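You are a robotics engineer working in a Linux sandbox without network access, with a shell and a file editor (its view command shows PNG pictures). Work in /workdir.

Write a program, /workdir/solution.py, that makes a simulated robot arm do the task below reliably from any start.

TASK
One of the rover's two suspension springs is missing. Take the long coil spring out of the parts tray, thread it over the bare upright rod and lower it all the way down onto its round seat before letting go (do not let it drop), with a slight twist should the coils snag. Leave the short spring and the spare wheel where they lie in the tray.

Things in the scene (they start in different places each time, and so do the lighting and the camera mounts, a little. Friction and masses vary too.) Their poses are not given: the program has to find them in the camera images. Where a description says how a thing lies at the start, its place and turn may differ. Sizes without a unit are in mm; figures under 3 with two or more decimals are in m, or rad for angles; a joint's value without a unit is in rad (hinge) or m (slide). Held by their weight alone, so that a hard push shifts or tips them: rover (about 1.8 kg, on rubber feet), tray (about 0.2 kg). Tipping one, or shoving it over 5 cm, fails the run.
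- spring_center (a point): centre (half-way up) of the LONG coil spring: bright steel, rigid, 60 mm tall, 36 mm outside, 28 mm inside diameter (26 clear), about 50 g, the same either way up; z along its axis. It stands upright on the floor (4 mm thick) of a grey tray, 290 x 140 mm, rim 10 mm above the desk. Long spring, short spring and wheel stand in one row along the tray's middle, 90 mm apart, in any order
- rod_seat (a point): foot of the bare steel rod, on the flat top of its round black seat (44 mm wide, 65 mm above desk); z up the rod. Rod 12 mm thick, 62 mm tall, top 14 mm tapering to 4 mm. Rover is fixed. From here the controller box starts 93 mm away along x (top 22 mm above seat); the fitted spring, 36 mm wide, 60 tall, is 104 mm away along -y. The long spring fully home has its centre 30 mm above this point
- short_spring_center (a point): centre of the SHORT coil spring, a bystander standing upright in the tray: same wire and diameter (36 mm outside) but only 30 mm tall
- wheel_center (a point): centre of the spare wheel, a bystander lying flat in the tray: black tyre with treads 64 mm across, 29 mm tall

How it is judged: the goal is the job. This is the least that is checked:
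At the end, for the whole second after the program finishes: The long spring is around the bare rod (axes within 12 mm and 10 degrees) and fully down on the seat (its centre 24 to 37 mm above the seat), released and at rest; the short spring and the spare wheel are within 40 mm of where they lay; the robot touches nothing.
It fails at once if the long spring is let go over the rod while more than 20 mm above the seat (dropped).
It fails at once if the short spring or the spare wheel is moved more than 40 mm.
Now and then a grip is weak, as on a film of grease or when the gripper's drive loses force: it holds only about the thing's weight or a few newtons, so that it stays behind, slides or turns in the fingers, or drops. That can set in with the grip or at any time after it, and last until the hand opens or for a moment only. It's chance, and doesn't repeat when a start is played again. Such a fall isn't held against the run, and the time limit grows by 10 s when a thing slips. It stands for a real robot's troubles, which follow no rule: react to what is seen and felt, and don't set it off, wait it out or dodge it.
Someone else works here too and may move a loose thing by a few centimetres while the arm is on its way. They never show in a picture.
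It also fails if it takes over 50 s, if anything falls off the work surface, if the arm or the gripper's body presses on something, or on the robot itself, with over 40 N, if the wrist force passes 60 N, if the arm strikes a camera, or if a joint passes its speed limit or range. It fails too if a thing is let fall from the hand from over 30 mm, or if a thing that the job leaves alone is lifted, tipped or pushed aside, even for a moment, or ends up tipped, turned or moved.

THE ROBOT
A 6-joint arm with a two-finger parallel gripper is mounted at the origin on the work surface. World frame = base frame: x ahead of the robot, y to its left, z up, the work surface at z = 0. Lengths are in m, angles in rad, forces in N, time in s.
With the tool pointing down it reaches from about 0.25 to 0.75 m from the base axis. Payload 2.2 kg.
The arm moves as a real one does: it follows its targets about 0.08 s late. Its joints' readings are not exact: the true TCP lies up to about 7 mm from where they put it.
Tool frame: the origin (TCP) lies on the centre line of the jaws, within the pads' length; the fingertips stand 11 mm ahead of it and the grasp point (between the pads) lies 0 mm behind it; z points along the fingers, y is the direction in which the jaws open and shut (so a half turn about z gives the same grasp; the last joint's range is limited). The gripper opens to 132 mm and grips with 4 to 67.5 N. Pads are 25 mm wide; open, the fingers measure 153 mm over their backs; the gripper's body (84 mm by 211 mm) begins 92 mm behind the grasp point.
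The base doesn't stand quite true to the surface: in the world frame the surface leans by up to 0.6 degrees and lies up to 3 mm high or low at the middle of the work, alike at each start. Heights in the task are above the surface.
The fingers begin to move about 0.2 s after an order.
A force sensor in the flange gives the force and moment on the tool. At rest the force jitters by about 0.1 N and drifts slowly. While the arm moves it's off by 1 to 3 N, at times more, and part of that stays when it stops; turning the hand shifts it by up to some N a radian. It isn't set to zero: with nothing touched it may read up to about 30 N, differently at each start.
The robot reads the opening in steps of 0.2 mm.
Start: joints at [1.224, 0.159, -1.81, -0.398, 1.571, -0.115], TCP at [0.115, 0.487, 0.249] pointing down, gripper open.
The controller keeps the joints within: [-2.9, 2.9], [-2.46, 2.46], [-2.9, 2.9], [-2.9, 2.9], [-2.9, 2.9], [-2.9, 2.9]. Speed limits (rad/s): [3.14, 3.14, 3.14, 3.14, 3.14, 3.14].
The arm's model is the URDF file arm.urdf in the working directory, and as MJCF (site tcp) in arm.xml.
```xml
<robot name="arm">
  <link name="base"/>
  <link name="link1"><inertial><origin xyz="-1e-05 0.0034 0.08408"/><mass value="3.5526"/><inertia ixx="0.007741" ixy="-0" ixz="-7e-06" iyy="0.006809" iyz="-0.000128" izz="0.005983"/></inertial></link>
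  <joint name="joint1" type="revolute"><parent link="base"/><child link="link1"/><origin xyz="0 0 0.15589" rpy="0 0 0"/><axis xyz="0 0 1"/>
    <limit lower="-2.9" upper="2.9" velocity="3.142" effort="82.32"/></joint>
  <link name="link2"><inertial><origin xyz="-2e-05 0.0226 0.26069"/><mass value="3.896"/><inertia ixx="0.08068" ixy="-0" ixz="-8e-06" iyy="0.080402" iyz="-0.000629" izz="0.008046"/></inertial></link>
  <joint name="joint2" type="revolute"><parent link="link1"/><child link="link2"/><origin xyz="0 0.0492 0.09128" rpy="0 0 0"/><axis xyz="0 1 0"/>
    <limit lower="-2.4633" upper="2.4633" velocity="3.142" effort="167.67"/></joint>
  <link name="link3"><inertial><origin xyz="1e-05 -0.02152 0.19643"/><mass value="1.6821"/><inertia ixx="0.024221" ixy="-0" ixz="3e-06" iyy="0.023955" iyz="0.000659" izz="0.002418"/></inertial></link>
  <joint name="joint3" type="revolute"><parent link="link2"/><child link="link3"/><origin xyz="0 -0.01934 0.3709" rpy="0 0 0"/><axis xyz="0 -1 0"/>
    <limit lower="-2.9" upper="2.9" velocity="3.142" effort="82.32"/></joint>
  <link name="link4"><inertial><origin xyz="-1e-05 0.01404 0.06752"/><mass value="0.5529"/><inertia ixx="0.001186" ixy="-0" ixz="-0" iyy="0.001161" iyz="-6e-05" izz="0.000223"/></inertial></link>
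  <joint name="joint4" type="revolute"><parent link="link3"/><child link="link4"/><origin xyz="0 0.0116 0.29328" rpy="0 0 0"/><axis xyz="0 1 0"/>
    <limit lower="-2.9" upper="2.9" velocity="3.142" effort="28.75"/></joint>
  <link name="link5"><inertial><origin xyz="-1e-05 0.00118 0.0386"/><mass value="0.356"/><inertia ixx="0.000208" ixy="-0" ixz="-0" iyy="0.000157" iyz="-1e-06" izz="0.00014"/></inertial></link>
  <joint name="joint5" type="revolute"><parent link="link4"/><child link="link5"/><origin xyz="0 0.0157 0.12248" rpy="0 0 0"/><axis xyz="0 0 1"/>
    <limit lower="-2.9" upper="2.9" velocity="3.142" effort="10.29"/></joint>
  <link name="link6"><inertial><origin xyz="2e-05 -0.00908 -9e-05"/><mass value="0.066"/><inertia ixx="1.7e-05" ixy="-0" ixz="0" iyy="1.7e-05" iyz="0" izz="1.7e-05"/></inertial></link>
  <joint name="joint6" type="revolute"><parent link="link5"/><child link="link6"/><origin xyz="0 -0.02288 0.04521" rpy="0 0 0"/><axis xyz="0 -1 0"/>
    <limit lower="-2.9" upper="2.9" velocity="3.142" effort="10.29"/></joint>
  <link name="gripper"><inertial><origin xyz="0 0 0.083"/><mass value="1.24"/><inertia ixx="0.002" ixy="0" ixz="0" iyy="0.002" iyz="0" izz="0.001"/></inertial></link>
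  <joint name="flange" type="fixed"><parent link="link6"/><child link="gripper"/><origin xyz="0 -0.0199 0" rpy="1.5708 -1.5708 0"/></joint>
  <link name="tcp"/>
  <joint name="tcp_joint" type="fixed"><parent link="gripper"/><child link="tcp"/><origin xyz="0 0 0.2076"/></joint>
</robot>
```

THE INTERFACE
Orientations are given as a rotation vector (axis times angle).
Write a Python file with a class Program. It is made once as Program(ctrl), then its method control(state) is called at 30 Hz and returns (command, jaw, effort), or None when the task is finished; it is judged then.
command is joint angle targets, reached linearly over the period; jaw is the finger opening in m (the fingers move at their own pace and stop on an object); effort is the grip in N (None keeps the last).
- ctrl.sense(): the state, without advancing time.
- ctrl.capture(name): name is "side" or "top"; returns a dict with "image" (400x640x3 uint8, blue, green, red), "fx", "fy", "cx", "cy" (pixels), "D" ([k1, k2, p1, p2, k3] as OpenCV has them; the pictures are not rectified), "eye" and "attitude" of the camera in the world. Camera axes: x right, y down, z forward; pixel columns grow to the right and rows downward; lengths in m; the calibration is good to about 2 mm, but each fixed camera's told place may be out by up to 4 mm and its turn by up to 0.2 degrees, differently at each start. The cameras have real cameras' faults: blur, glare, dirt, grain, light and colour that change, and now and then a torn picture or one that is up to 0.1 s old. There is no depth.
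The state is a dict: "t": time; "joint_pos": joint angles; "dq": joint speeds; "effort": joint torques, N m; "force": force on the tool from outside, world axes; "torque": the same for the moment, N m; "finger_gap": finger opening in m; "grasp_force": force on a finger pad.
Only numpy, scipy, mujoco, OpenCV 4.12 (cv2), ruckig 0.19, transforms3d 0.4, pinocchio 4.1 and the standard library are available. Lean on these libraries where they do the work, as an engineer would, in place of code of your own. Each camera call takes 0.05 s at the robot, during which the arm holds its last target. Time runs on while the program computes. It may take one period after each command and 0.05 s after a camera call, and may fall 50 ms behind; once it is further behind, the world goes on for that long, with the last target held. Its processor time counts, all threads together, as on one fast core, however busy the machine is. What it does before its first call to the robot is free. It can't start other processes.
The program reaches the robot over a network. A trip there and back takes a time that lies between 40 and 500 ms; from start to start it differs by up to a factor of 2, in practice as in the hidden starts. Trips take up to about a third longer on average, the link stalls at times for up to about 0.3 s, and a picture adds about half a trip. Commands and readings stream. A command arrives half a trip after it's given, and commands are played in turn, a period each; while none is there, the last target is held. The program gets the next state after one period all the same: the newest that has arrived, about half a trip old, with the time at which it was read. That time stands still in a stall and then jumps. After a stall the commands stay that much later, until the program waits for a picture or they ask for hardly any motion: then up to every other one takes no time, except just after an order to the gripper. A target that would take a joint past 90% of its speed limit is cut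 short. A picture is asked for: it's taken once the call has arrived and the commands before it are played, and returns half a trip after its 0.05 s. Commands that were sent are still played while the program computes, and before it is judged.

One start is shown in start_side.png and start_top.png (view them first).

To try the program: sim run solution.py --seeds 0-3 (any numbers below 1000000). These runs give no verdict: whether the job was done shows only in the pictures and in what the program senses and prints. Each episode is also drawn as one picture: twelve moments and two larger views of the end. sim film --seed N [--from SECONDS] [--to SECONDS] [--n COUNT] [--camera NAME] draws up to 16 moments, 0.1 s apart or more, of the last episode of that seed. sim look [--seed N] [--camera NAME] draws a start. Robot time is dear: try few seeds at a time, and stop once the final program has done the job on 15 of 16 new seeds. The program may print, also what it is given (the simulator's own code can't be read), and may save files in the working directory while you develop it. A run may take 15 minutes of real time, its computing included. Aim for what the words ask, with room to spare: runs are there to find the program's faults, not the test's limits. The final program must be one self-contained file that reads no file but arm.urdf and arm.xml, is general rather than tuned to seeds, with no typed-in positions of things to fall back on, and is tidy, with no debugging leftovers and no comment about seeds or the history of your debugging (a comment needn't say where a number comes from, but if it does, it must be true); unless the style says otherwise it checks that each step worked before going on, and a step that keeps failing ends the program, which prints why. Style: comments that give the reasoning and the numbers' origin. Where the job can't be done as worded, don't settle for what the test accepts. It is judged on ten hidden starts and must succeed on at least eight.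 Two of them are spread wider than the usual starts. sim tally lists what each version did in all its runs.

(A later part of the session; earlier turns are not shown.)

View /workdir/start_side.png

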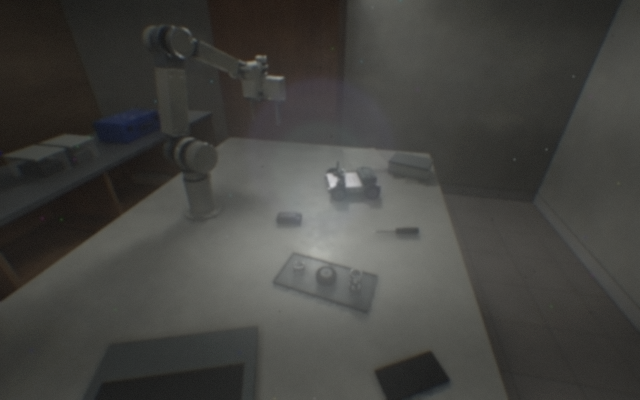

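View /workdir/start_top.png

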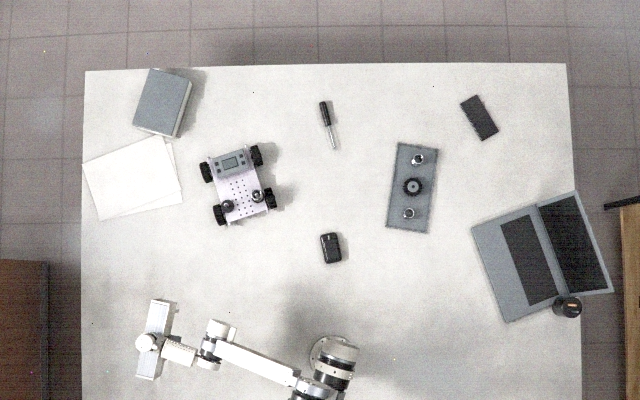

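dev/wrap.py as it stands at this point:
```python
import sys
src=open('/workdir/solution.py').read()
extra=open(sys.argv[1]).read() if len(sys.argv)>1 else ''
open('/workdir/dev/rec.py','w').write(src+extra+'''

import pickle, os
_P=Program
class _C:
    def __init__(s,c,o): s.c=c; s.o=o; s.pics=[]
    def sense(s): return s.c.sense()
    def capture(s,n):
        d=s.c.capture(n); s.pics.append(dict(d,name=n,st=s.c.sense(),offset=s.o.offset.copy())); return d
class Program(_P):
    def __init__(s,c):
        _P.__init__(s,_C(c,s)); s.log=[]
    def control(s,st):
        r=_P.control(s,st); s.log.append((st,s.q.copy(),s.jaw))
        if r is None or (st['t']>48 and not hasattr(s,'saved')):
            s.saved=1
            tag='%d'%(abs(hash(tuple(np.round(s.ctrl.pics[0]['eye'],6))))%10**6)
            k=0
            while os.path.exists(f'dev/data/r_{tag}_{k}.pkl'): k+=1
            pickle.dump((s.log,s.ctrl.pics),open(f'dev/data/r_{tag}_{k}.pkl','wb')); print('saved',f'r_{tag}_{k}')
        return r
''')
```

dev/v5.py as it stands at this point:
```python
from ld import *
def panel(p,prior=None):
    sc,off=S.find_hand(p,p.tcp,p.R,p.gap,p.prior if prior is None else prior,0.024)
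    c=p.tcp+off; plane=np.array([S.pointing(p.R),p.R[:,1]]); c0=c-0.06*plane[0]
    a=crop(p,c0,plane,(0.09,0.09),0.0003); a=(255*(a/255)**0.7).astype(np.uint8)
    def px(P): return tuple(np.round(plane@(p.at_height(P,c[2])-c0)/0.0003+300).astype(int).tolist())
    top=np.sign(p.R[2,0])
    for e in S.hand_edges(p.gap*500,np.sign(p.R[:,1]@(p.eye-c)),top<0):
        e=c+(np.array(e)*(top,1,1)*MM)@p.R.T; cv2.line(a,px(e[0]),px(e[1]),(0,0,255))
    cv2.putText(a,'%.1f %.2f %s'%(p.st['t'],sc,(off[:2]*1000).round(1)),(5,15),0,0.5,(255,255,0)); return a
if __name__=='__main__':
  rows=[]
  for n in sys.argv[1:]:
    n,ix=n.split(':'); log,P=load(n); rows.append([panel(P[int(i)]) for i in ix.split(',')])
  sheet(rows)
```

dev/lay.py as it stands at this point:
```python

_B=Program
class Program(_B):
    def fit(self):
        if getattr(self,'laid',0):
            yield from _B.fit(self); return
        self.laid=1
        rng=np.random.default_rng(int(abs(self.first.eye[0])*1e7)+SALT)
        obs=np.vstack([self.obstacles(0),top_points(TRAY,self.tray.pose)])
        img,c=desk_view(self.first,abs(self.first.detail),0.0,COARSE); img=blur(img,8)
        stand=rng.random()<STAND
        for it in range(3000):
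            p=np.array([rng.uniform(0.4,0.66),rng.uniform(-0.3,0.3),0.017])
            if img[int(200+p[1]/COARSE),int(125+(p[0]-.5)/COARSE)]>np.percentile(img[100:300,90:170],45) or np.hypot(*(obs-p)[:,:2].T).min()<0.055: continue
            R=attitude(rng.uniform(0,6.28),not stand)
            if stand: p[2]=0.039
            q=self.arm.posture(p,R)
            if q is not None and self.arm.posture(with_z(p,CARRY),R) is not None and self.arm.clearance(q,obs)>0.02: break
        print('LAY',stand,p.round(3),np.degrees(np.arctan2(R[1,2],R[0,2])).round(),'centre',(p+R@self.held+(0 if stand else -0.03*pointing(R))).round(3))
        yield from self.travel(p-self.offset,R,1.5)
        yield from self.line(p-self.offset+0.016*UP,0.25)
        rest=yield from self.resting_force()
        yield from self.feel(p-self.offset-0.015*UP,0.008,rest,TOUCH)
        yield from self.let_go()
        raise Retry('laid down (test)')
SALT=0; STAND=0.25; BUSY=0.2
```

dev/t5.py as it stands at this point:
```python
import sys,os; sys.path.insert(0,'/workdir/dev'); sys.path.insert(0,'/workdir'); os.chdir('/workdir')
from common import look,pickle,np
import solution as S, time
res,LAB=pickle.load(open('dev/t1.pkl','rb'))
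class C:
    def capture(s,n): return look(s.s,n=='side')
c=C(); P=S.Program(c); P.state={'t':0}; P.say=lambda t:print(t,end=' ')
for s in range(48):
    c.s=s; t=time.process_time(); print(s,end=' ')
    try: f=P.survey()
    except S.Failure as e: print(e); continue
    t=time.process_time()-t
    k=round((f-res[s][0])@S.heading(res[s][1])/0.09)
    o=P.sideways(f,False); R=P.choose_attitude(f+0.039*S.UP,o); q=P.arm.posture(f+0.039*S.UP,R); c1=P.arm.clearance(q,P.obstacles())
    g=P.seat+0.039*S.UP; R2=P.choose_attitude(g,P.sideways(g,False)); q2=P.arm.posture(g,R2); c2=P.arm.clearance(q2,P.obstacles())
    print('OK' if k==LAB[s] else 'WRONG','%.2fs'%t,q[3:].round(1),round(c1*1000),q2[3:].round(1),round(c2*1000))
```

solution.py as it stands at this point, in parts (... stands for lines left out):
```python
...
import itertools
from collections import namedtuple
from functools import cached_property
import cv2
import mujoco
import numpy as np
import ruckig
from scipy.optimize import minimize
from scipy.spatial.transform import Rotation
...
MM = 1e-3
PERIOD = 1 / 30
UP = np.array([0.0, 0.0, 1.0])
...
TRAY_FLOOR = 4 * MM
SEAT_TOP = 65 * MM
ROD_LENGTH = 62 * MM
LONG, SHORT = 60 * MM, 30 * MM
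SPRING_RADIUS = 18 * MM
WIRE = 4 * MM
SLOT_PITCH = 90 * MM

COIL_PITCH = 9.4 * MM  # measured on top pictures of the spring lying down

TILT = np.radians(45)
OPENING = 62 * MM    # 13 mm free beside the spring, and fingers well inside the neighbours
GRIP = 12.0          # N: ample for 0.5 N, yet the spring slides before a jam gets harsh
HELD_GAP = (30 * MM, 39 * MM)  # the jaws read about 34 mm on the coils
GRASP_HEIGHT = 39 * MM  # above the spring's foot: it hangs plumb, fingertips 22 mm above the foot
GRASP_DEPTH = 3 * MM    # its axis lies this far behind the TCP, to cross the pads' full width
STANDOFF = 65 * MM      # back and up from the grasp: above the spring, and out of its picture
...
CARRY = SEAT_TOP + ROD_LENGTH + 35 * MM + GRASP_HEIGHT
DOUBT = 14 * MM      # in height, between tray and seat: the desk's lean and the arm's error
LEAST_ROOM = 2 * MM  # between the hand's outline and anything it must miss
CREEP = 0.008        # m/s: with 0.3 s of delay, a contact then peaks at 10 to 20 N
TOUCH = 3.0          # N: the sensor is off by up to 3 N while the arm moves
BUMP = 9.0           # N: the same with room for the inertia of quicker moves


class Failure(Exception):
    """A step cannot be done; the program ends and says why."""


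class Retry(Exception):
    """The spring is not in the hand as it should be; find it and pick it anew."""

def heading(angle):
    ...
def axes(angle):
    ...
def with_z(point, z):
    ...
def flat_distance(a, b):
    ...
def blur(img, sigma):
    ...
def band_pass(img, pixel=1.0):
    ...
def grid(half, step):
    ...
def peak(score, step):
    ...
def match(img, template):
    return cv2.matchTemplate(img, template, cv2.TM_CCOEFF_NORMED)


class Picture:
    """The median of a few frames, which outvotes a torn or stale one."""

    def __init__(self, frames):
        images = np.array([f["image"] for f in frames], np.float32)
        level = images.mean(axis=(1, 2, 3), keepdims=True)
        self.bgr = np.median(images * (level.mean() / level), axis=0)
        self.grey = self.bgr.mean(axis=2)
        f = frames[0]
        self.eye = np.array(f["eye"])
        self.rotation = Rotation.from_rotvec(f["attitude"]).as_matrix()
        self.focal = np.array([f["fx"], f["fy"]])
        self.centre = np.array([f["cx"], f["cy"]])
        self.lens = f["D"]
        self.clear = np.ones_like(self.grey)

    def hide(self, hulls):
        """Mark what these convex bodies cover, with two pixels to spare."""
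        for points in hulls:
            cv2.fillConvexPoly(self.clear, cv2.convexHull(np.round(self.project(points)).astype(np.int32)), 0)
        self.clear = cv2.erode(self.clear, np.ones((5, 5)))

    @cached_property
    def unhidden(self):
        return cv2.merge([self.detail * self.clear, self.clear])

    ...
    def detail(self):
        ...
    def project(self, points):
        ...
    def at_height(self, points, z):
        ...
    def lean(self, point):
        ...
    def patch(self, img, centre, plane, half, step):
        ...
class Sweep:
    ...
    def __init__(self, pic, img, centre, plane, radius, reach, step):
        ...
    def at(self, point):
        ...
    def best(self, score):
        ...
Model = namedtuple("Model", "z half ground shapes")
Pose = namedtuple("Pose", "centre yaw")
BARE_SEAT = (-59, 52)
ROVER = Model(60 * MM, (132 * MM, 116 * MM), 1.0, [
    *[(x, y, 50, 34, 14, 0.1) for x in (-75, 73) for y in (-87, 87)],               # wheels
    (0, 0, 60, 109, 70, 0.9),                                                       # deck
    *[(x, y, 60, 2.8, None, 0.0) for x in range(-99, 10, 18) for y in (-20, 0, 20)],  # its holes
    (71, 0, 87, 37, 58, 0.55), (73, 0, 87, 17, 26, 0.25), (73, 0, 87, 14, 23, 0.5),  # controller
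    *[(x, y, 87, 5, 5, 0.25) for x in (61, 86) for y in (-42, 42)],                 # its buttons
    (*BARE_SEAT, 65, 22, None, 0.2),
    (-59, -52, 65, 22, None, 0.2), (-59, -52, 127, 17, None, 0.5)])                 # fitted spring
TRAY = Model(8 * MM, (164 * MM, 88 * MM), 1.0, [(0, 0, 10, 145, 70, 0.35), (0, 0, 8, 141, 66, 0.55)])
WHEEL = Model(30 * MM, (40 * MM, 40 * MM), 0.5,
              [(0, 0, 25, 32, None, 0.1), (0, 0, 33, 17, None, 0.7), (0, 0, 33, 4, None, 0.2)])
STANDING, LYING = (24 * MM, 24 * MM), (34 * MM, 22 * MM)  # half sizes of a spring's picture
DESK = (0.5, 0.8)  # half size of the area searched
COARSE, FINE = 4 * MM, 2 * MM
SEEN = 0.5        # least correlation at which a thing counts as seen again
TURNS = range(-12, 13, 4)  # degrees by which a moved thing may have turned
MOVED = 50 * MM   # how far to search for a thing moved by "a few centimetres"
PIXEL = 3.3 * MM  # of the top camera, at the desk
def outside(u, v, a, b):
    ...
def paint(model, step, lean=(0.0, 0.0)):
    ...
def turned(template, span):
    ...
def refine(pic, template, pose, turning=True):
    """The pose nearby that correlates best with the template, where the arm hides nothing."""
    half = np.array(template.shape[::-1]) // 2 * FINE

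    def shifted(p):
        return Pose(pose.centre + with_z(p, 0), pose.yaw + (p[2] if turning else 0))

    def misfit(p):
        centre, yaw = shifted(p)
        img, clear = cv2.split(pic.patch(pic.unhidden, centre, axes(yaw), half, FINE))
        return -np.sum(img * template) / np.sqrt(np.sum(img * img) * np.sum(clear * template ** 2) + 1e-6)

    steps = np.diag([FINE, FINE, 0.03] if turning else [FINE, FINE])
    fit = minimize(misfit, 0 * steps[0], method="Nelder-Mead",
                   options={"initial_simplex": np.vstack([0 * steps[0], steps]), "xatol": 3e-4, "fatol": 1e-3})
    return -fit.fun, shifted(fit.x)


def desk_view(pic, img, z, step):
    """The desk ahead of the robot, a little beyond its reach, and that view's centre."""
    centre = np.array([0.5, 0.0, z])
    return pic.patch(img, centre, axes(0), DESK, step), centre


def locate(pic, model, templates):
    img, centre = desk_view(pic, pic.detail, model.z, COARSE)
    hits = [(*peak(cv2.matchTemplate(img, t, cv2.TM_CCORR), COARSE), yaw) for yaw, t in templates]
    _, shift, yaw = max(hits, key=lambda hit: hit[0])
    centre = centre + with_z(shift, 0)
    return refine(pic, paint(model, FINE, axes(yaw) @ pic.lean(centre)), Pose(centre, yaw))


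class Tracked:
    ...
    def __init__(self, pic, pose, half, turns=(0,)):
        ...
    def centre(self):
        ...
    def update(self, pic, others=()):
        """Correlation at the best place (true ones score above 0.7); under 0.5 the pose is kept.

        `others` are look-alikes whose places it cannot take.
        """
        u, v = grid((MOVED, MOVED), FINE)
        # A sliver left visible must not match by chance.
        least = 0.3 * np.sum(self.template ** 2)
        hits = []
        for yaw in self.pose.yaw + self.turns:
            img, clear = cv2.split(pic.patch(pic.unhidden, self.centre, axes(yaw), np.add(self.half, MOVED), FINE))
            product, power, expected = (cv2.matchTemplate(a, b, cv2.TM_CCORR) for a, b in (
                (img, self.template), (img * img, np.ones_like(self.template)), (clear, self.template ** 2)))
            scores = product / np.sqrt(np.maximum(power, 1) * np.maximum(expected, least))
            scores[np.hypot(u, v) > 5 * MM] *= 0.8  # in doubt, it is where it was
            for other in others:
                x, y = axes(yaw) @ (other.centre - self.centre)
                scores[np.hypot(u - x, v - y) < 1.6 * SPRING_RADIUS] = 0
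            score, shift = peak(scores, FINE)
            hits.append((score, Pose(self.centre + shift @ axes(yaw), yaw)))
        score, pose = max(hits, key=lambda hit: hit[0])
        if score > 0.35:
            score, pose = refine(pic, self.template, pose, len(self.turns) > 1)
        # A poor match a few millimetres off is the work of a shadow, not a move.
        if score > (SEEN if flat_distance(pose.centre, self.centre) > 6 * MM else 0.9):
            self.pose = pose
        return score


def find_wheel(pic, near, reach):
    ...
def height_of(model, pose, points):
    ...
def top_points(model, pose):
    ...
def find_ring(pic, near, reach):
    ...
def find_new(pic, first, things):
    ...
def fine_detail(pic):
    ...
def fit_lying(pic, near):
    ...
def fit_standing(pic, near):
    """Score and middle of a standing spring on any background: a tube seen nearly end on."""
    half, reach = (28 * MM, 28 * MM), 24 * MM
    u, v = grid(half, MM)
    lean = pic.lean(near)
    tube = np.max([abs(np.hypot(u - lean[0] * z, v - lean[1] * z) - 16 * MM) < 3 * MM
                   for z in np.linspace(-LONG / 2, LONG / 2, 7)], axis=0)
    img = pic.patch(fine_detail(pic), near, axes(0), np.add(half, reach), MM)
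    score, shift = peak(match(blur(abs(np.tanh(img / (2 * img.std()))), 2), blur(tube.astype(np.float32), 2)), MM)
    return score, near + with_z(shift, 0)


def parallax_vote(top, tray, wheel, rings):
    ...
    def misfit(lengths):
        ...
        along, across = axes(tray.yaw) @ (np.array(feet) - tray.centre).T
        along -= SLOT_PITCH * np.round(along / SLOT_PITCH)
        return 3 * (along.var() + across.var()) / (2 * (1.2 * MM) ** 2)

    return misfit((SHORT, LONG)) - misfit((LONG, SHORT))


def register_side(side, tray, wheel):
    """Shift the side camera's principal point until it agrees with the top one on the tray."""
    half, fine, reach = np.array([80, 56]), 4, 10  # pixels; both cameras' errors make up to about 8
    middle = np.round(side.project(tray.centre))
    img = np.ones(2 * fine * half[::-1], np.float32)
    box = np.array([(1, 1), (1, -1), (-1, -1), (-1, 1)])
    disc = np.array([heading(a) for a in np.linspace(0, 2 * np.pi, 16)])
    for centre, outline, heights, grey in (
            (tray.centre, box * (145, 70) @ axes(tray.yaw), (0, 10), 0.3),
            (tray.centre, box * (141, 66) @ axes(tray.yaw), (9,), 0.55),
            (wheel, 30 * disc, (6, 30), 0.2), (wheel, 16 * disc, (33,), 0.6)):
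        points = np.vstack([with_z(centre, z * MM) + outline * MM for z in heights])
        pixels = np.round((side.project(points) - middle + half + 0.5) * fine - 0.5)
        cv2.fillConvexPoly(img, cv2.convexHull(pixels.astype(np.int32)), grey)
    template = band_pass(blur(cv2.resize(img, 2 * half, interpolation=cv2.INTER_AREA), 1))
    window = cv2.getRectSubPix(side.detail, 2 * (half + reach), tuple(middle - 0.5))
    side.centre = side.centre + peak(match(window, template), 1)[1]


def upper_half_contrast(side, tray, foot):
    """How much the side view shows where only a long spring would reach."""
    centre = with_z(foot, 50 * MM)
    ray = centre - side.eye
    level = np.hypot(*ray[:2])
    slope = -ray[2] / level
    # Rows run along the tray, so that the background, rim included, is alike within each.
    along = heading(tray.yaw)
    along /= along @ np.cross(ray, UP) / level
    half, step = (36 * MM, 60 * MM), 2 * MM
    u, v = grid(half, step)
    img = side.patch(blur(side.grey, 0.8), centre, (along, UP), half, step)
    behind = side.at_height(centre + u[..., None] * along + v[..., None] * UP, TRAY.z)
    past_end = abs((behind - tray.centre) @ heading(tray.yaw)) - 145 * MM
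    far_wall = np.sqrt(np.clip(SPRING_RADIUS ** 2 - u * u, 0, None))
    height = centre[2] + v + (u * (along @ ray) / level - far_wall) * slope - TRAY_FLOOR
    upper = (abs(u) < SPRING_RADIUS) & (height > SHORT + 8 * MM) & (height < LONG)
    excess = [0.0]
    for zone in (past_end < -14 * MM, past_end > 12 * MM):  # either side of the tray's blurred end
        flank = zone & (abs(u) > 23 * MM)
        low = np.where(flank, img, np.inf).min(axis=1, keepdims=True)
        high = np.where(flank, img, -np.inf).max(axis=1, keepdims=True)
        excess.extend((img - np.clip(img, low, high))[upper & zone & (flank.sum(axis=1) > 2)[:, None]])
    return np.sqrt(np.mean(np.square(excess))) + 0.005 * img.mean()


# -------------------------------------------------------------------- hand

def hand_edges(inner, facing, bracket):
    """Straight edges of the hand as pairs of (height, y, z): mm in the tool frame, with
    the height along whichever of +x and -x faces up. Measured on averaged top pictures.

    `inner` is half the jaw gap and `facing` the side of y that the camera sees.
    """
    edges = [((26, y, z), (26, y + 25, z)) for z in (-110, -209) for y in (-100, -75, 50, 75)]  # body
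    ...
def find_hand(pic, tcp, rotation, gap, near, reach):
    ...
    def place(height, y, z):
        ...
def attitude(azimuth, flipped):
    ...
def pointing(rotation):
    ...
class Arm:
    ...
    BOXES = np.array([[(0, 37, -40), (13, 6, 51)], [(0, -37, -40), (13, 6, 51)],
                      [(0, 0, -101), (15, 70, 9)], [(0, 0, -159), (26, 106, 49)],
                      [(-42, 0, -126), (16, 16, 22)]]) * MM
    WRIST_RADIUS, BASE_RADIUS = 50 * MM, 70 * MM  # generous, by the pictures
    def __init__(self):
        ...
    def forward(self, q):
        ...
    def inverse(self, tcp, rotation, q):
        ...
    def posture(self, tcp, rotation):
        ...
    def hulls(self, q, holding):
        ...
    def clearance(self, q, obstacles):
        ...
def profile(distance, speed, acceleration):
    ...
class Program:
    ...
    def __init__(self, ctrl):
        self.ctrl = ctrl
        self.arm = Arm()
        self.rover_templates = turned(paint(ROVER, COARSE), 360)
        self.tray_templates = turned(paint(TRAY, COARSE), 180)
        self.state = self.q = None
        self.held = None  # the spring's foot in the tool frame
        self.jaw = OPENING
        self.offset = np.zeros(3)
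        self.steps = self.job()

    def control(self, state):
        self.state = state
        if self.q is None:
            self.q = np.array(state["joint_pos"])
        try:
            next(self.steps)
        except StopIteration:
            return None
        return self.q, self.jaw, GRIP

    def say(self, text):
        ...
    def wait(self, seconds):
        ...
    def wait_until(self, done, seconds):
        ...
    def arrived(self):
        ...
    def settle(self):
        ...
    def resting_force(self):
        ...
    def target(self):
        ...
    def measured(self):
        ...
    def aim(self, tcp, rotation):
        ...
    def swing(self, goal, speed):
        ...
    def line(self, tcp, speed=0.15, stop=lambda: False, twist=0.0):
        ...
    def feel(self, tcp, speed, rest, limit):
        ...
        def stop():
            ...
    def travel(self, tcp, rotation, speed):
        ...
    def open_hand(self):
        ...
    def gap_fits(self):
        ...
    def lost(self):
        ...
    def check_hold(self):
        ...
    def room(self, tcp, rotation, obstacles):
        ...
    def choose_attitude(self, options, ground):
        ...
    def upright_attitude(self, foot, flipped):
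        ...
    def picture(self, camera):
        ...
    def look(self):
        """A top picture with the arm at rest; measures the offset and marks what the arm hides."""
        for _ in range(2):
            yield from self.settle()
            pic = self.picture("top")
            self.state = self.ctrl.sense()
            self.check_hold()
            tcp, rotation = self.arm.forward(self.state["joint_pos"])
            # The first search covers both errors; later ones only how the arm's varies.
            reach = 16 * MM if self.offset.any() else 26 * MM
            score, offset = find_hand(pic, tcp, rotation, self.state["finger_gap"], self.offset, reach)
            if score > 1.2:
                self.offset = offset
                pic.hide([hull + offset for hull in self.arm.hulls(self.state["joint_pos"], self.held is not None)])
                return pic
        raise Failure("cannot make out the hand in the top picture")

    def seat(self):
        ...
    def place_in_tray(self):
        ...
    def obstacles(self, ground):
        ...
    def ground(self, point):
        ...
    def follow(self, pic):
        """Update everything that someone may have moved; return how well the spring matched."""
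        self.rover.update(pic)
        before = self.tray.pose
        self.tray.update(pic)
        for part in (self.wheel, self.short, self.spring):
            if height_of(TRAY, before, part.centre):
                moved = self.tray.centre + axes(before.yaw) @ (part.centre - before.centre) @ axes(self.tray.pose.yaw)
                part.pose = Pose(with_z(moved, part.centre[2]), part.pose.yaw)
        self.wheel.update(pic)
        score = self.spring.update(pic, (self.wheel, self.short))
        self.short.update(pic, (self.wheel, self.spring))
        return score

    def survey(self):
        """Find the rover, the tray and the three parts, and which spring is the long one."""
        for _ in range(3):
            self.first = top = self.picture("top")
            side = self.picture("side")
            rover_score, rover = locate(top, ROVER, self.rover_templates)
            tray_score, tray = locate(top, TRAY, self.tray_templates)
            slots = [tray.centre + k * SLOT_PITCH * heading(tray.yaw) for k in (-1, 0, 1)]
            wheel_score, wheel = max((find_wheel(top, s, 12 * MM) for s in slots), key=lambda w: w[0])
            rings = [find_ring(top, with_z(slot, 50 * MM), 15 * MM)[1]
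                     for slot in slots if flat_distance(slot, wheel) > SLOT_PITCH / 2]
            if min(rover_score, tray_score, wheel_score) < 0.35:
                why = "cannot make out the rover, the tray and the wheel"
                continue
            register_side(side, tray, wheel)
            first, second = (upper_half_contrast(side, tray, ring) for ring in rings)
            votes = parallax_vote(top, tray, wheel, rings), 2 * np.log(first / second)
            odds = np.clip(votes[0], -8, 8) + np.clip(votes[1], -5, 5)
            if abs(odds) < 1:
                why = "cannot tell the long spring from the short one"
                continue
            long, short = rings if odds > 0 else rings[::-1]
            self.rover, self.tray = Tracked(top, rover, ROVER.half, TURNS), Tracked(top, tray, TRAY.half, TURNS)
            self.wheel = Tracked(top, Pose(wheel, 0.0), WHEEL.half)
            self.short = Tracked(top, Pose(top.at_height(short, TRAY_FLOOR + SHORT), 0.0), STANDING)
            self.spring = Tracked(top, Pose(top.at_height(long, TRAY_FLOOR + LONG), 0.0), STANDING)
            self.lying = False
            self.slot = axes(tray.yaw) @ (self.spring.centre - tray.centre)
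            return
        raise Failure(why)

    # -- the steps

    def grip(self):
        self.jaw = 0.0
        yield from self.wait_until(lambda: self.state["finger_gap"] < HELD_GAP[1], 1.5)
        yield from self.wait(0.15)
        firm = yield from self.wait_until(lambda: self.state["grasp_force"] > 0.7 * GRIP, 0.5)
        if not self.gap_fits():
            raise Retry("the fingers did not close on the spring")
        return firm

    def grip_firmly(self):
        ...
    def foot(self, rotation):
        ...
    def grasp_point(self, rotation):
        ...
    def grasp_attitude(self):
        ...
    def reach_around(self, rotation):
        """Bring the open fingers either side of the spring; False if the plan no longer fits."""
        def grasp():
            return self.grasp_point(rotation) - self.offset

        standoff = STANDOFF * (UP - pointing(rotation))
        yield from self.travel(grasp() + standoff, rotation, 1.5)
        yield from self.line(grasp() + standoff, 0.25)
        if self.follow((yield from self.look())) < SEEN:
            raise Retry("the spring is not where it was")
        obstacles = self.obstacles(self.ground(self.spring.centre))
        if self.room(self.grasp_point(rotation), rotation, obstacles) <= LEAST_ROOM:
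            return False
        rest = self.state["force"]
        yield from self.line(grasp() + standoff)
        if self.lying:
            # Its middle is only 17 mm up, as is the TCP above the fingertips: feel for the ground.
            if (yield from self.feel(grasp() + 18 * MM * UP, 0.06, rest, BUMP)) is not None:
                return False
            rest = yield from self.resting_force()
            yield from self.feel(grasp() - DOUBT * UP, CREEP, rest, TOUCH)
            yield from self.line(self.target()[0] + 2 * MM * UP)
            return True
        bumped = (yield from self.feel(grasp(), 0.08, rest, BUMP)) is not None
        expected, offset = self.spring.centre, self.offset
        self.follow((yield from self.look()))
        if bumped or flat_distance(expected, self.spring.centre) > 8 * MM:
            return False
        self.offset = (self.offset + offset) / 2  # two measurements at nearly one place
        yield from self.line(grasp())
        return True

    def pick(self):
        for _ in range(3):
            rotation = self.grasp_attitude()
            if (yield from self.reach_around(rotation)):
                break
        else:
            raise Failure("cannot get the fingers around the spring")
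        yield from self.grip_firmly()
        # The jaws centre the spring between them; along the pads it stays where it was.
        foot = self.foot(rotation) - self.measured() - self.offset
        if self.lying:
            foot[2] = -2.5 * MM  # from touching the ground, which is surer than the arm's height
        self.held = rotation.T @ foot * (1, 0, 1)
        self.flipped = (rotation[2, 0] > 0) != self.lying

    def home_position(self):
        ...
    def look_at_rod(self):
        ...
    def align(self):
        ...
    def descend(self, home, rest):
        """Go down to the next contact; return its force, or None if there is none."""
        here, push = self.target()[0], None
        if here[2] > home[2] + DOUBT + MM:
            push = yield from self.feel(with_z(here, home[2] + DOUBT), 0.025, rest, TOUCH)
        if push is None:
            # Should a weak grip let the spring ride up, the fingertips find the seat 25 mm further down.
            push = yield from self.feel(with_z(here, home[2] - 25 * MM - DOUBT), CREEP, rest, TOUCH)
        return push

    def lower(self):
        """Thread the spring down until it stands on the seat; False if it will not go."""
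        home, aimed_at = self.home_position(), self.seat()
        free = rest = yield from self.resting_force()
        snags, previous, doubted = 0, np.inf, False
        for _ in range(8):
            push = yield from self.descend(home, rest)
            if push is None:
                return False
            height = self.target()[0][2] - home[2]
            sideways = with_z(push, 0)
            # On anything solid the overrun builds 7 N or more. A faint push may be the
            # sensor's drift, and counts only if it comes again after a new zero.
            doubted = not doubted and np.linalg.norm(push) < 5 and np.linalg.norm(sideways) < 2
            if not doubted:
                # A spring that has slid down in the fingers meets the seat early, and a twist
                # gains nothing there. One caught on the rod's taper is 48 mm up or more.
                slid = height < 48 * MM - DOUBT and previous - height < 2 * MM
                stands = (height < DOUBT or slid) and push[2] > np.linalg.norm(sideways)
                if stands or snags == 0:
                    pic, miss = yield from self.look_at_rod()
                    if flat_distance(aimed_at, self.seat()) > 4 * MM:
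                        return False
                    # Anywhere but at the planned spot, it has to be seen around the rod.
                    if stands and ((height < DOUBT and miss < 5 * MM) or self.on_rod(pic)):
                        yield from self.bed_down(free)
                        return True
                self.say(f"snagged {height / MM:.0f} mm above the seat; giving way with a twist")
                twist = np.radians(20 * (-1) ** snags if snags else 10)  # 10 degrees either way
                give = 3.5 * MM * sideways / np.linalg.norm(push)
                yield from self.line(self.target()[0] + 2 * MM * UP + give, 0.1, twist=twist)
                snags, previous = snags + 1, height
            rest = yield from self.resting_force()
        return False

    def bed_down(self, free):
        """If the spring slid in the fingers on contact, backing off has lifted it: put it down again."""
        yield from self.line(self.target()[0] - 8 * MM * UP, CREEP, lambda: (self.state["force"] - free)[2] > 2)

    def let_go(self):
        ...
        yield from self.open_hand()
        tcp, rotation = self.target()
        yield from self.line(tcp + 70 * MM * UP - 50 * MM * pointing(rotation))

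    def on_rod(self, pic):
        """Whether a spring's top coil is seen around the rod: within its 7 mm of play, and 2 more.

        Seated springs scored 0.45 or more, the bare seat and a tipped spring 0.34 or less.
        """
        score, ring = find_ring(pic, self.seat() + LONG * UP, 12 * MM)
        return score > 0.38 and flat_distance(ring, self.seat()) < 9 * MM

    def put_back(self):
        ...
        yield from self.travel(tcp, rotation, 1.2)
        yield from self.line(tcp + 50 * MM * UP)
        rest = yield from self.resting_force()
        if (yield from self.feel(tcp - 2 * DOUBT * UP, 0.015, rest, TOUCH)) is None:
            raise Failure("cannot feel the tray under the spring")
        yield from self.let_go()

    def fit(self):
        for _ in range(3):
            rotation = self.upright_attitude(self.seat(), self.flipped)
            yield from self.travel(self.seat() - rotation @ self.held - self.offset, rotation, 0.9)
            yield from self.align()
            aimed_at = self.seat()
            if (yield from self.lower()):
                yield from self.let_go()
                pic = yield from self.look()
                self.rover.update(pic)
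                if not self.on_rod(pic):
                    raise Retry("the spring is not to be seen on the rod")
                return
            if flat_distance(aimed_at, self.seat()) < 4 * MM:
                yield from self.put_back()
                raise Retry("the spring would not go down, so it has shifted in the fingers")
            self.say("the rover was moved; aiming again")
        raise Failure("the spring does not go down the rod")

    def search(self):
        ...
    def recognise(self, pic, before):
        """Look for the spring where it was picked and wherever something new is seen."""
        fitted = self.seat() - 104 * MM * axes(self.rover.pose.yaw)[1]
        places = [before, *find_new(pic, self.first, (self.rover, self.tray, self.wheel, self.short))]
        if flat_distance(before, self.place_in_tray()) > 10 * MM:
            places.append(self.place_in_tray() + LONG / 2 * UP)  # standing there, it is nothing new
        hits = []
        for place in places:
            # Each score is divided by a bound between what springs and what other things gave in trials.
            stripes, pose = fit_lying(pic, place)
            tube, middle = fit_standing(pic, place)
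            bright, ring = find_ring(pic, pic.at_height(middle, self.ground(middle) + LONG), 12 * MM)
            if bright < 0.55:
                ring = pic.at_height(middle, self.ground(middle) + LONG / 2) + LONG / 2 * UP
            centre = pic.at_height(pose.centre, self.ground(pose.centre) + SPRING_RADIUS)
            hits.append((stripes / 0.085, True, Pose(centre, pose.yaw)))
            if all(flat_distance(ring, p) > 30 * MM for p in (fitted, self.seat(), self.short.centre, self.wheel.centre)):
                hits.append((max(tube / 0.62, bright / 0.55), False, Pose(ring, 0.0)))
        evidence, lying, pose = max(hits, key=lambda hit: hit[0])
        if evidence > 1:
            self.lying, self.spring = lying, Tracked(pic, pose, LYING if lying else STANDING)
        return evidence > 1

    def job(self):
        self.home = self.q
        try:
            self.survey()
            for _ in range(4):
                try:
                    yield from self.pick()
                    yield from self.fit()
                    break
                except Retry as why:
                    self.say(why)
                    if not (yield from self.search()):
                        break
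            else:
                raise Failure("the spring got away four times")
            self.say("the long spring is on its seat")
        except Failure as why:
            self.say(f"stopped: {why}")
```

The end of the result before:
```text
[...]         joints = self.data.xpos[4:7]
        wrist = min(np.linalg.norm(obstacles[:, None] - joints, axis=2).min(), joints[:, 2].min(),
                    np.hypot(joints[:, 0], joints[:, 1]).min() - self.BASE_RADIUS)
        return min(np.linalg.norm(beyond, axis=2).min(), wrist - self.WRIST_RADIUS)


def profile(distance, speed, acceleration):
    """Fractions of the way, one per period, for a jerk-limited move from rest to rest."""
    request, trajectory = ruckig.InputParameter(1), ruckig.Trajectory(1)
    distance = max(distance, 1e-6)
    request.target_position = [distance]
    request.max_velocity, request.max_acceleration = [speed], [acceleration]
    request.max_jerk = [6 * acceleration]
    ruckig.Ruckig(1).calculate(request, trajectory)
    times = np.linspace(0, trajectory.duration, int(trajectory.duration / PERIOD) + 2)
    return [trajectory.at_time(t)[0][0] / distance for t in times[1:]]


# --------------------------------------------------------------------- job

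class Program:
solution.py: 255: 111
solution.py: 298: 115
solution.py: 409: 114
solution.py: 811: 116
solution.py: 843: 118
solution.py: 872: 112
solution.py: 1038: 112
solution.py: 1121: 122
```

```bash
cd /workdir; python - <<'E'
s=open('solution.py').read()
def rep(a,b,n=1):
    global s
    assert s.count(a)==n,(s.count(a),a); s=s.replace(a,b)
i=s.index("TILT = np.radians"); j=s.index("class Failure")
s=s[:i]+'''# At 45 degrees the body stays out of the top view of the spring, and a spring that
# lies on its side can be stood up by swinging the hand to the opposite tilt.
TILT = np.radians(45)
OPENING = 62 * MM               # 13 mm free beside the spring, 15 mm short of the wheel
GRIP = 12.0                     # N: ample for 0.5 N, yet the spring slides before a jam gets harsh
HELD_GAP = (28 * MM, 39 * MM)   # the jaws read 34 to 35 mm on the coils
GRASP_HEIGHT = 39 * MM          # above the spring's foot: over its centre, so that it hangs plumb
GRASP_DEPTH = 3 * MM            # its axis lies this far behind the TCP, to cross the pads' full width
FINGERTIPS = 17 * MM            # their lowest corner below the TCP: (11 + 25 / 2) sin 45
STANDOFF = 65 * MM              # back and up from the grasp: above the spring, and not hiding it
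DOUBT = 14 * MM                 # allowed for in heights: the desk's lean and the arm's error
LEAST_ROOM = 2 * MM             # between the hand's outline and anything it must miss
CREEP = 0.008                   # m/s: with 0.3 s of delay, a contact peaks below about 20 N
TOUCH = 3.0                     # N: the sensor is off by up to 3 N while the arm moves
BUMP = 9.0                      # N: the same with room for the inertia of quicker moves
# TCP height at which the spring's foot passes 35 mm over the rods, which leaves room for a slip.
CARRY = SEAT_TOP + ROD_LENGTH + 35 * MM + GRASP_HEIGHT


'''+s[j:]
rep("""            # Should a weak grip let the spring ride up, the fingertips find the seat 25 mm further down.
            push = yield from self.feel(with_z(here, home[2] - 25 * MM - DOUBT), CREEP, rest, TOUCH)""","""            # Should a weak grip let the spring ride up, the fingertips find the seat instead.
            lowest = home[2] - (GRASP_HEIGHT - FINGERTIPS) - DOUBT
            push = yield from self.feel(with_z(here, lowest), CREEP, rest, TOUCH)""")
rep('"""Correlation at the best place (true ones score above 0.7); under 0.5 the pose is kept.','"""Search within MOVED and return the best correlation; if that is poor, the pose is kept.')
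rep("Seated springs scored 0.45 or more, the bare seat and a tipped spring 0.34 or less.","In trial pictures a seated spring scored over 0.43, the bare seat or a tipped spring under 0.35.")
rep("# Each score is divided by a bound between what springs and what other things gave in trials.","# Each score is divided by a bound that, in trial pictures, the spring passed and background did not.")
rep("# On anything solid the overrun builds 7 N or more.","# On the seat the overrun builds 7 N or more.")
rep("""                   options={"initial_simplex": np.vstack([0 * steps[0], steps]), "xatol": 3e-4, "fatol": 1e-3})""","""                   options={"initial_simplex": np.vstack([start, steps]), "xatol": 3e-4, "fatol": 1e-3})""")
rep("    fit = minimize(misfit, 0 * steps[0],","    start = np.zeros(len(steps))\n    fit = minimize(misfit, start,")
rep("""        hits = []
        for yaw in self.pose.yaw + self.turns:
            img, clear = cv2.split(pic.patch(pic.unhidden, self.centre, axes(yaw), np.add(self.half, MOVED), FINE))""","""        window, hits = np.add(self.half, MOVED), []
        for yaw in self.pose.yaw + self.turns:
            img, clear = cv2.split(pic.patch(pic.unhidden, self.centre, axes(yaw), window, FINE))""")
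rep("""    score, shift = peak(match(blur(abs(np.tanh(img / (2 * img.std()))), 2), blur(tube.astype(np.float32), 2)), MM)""","""    busy = blur(abs(np.tanh(img / (2 * img.std()))), 2)
    score, shift = peak(match(busy, blur(tube.astype(np.float32), 2)), MM)""")
rep("""                pic.hide([hull + offset for hull in self.arm.hulls(self.state["joint_pos"], self.held is not None)])""","""                hulls = self.arm.hulls(self.state["joint_pos"], self.held is not None)
                pic.hide([hull + offset for hull in hulls])""")
rep("""                moved = self.tray.centre + axes(before.yaw) @ (part.centre - before.centre) @ axes(self.tray.pose.yaw)
""","""                in_tray = axes(before.yaw) @ (part.centre - before.centre)
                moved = self.tray.centre + in_tray @ axes(self.tray.pose.yaw)
""")
rep("""            self.rover, self.tray = Tracked(top, rover, ROVER.half, TURNS), Tracked(top, tray, TRAY.half, TURNS)
""","""            self.rover = Tracked(top, rover, ROVER.half, TURNS)
            self.tray = Tracked(top, tray, TRAY.half, TURNS)
""")
rep("""        yield from self.line(self.target()[0] - 8 * MM * UP, CREEP, lambda: (self.state["force"] - free)[2] > 2)""","""        yield from self.line(self.target()[0] - 8 * MM * UP, CREEP,
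                             lambda: (self.state["force"] - free)[2] > 2)""")
rep("""            if all(flat_distance(ring, p) > 30 * MM for p in (fitted, self.seat(), self.short.centre, self.wheel.centre)):""","""            if all(flat_distance(ring, p) > 30 * MM for p in round_things):""")
rep("""        places = [before,""","""        round_things = fitted, self.seat(), self.short.centre, self.wheel.centre
        places = [before,""")
rep("""            register_side(side, tray, wheel)
            first, second = (upper_half_contrast(side, tray, ring) for ring in rings)
            votes = parallax_vote(top, tray, wheel, rings), 2 * np.log(first / second)
            odds = np.clip(votes[0], -8, 8) + np.clip(votes[1], -5, 5)
""","""            # Neither view may decide alone beyond doubt; the top one is the more dependable.
            odds = (np.clip(parallax_vote(top, tray, wheel, rings), -8, 8)
                    + np.clip(side_vote(side, tray, wheel, rings), -5, 5))
""")
rep("""

# -------------------------------------------------------------------- hand""",'''

def side_vote(side, tray, wheel, rings):
    """Rough log odds that the first of two springs is the long one, from the side view."""
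    ray = with_z(tray.centre - side.eye, 0)
    if abs(heading(tray.yaw) @ ray) > 0.9 * np.linalg.norm(ray):
        return 0.0  # seen nearly along the row, the parts hide one another
    register_side(side, tray, wheel)
    first, second = (upper_half_contrast(side, tray, ring) for ring in rings)
    return 2 * np.log(first / second)


# -------------------------------------------------------------------- hand''')
rep("""        self.state = self.q = None
        self.held = None  # the spring's foot in the tool frame
        self.jaw = OPENING
        self.offset = np.zeros(3)
""","""        self.state = None
        self.q = self.home = None   # joint target, and its value at the start
        self.jaw = OPENING
        self.offset = np.zeros(3)
        self.first = None           # the first top picture
        self.rover = self.tray = self.wheel = self.short = self.spring = None
        self.slot = None            # the long spring's own place, in the tray's axes
        self.lying = False          # the spring is on its side; else it is tracked by its top coil
        self.held = None            # the spring's foot in the tool frame, while it is held
        self.flipped = False        # whether the held spring is upright with the bracket underneath
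""")
rep('''            self.q = np.array(state["joint_pos"])''','''            self.q = self.home = np.array(state["joint_pos"])''')
rep("        self.home = self.q\n","")
rep("            self.lying = False\n            self.slot","            self.slot")
rep("# Its middle is only 17 mm up, as is the TCP above the fingertips: feel for the ground.","# Its middle is no higher than the TCP is above the fingertips: feel for the ground.")
rep("""            foot[2] = -2.5 * MM  # from touching the ground, which is surer than the arm's height""","""            foot[2] = -2.5 * MM  # the fingertips' rise from the ground, surer than the arm's height""")
rep("""        bumped = (yield from self.feel(grasp(), 0.08""","""        # Look once more before closing: the spring may have been moved on the way in.
        bumped = (yield from self.feel(grasp(), 0.08""")
rep("""            if score > 1.2:
""","""            if score > 1.2:  # the hand in plain view scores about 2 to 3
""")
rep("""            if min(rover_score, tray_score, wheel_score) < 0.35:
""","""            if min(rover_score, tray_score, wheel_score) < 0.35:  # they usually correlate at 0.5 to 0.9
""")
rep('''    def fit(self):
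''','''    def fit(self):
        """Carry the spring to the rod, seat it, let go and see that it is there."""
''')
rep('''    def grip(self):
''','''    def grip(self):
        """Close on the spring; return whether the pads reach their force."""
''')
rep("""    def unhidden(self):
""",'''    def unhidden(self):
        """Two channels: the detail where the arm is not in the way, and that mask."""
''')
rep("""def locate(pic, model, templates):
""",'''def locate(pic, model, templates):
    """Score and pose of the model anywhere on the desk."""
''')
rep("def upper_half_contrast(side, tray, foot):","def upper_half_contrast(side, tray, place):")
rep("centre = with_z(foot, 50 * MM)","centre = with_z(place, 50 * MM)")
open('solution.py','w').write(s)
E
awk 'length>110{print FNR": "length}' solution.py; wc -l solution.py; python -m pyflakes solution.py 2>&1 | head -3
sed -i "s/; P.say=lambda t:print(t,end=' ')//" dev/t5.py; python dev/t5.py | grep -c OK
cat > dev/lay2.py <<'E'

_B=Program
class Program(_B):
    def fit(self):
        if getattr(self,'laid',0):
            yield from _B.fit(self); return
        self.laid=1
        p=self.place_in_tray()+0.017*UP; R0=self.target()[1]
        R=attitude(np.arctan2(R0[1,2],R0[0,2])+np.pi+0.3,True)
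        yield from self.line(with_z(self.target()[0],0.11),0.3)
        yield from self.swing(self.arm.posture(with_z(p-self.offset,0.11),R),2.2)
        yield from self.line(p-self.offset+0.012*UP,0.3)
        yield from self.let_go()
        raise Retry('laid down (test)')
E
python dev/wrap.py dev/lay2.py; timeout 3000 sim run dev/rec.py --seeds 20-21
```

```text
1143: 113
1174 solution.py
0
seed 20: stopped at 50.00 s: out of time (50.0 s, 2.18 s of it while the program computed)
  peaks (forces smoothed over 0.04 s; joint_speed as a share of its limit): {'wrist_N': 21.79, 'joint_speed': 0.51}; upsets: ['rover was moved 26 mm at 2.8 s']
  printed:
     15.1 s  laid down (test)
     18.7 s  found it lying at [ 0.479 -0.25   0.022]
    saved r_379973_0
seed 21: ran (50.79 s, 2.69 s of it while the program computed)
  peaks (forces smoothed over 0.04 s; joint_speed as a share of its limit): {'wrist_N': 8.35, 'joint_speed': 0.53}
  printed:
     15.1 s  laid down (test)
     18.2 s  found it lying at [0.642 0.212 0.022]
    saved r_551210_0
     49.2 s  the long spring is on its seat
    saved r_551210_1
seed 20 drawn, picture: /workdir/pics/film_40_20.png
seed 21 drawn, picture: /workdir/pics/film_40_21.png
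2 run
Traceback (most recent call last):
  File "/workdir/dev/t5.py", line 13, in <module>
    k=round((f-res[s][0])@S.heading(res[s][1])/0.09)
             ~^~~~~~~~~~
TypeError: unsupported operand type(s) for -: 'NoneType' and 'float'
```

```bash
cd /workdir; python - <<'E'
s=open('solution.py').read()
s=s.replace("# Each score is divided by a bound that, in trial pictures, the spring passed and background did not.","# Each score is divided by a bound that, in trial pictures, only a spring passed.")
open('solution.py','w').write(s)
s=open('dev/t5.py').read().replace("f=P.survey()","P.survey(); f=P.spring.centre-0.06*S.UP"); open('dev/t5.py','w').write(s[:s.index("    o=P.side")]+"    print('OK' if k==LAB[s] else 'WRONG')\n")
E
python dev/t5.py | grep -c OK; grep -c "^    def \|^def " solution.py; grep "^    def \|^def " solution.py | sort | uniq -d; timeout 3000 sim run solution.py --seeds 22,32,37,39
```

```text
48
106
seed 22: ran (30.32 s, 1.18 s of it while the program computed)
  peaks (forces smoothed over 0.04 s; joint_speed as a share of its limit): {'wrist_N': 12.59, 'joint_speed': 0.48}
  printed:
     28.8 s  the long spring is on its seat
seed 32: ran (30.77 s, 1.18 s of it while the program computed)
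  peaks (forces smoothed over 0.04 s; joint_speed as a share of its limit): {'wrist_N': 9.03, 'joint_speed': 0.48}
  printed:
     29.2 s  the long spring is on its seat
seed 37: stopped at 50.00 s: out of time (50.0 s, 3.93 s of it while the program computed)
  peaks (forces smoothed over 0.04 s; joint_speed as a share of its limit): {'wrist_N': 6.99, 'joint_speed': 0.51}
  printed:
     13.8 s  the spring is not where it was
     17.2 s  found it standing at [ 0.358 -0.241  0.064]
     30.7 s  the spring is not where it was
     34.0 s  found it standing at [ 0.358 -0.241  0.064]
     47.6 s  the spring is not where it was
seed 39: ran (29.11 s, 1.19 s of it while the program computed)
  peaks (forces smoothed over 0.04 s; joint_speed as a share of its limit): {'wrist_N': 7.86, 'joint_speed': 0.48}
  printed:
     27.6 s  the long spring is on its seat
seed 22 drawn, picture: /workdir/pics/film_44_22.png
seed 32 drawn, picture: /workdir/pics/film_44_32.png
seed 37 drawn, picture: /workdir/pics/film_44_37.png
seed 39 drawn, picture: /workdir/pics/film_44_39.png
4 run
```

```bash
cd /workdir; cat > dev/short.py <<'E'

_B=Program
_u=Tracked.update
def _up(s,pic,others=()):
    c=s.centre; r=_u(s,pic,others); print('   track',s.half,round(r,2),((s.centre-c)/MM).round(1)); return r
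Tracked.update=_up
class Program(_B):
    def feel(s,*a):
        r=yield from _B.feel(s,*a); print('feel',r); return r
    def search(s):
        raise Failure('test over'); yield
E
python dev/wrap.py dev/short.py; sim run dev/rec.py --seeds 37; f=$(ls -t dev/data | head -1); python dev/v5.py ${f%.pkl}:2,3,4
```

View /tmp/a.png

View /workdir/pics/film_44_37.png

```text
seed 37: ran (15.63 s, 1.15 s of it while the program computed)
  peaks (forces smoothed over 0.04 s; joint_speed as a share of its limit): {'wrist_N': 2.67, 'joint_speed': 0.47}
  printed:
       track (0.132, 0.116) 1.0 [0. 0. 0.]
       track (0.164, 0.088) 0.92 [-0.1 -0.2  0. ]
       track (0.04, 0.04) 0.93 [ 0.2 -0.1  0. ]
       track (0.024, 0.024) 0.85 [0. 0. 0.]
       track (0.024, 0.024) 0.88 [0. 0. 0.]
    feel None
       track (0.132, 0.116) 1.0 [0. 0. 0.]
       track (0.164, 0.088) 0.9 [0. 0. 0.]
       track (0.04, 0.04) 0.97 [-0.4  0.6  0. ]
       track (0.024, 0.024) 0.67 [ 10.3 -27.4   0. ]
       track (0.024, 0.024) 0.87 [0. 0. 0.]
       track (0.132, 0.116) 1.0 [0. 0. 0.]
       track (0.164, 0.088) 0.87 [0. 0. 0.]
       track (0.04, 0.04) 0.9 [-0.9  0.1  0. ]
       track (0.024, 0.024) 0.3 [0. 0. 0.]
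       track (0.024, 0.024) 0.34 [0. 0. 0.]
     14.0 s  the spring is not where it was
     14.0 s  stopped: test over
    saved r_64583_0
seed 37 drawn, picture: /workdir/pics/film_45_37.png
1 run
```

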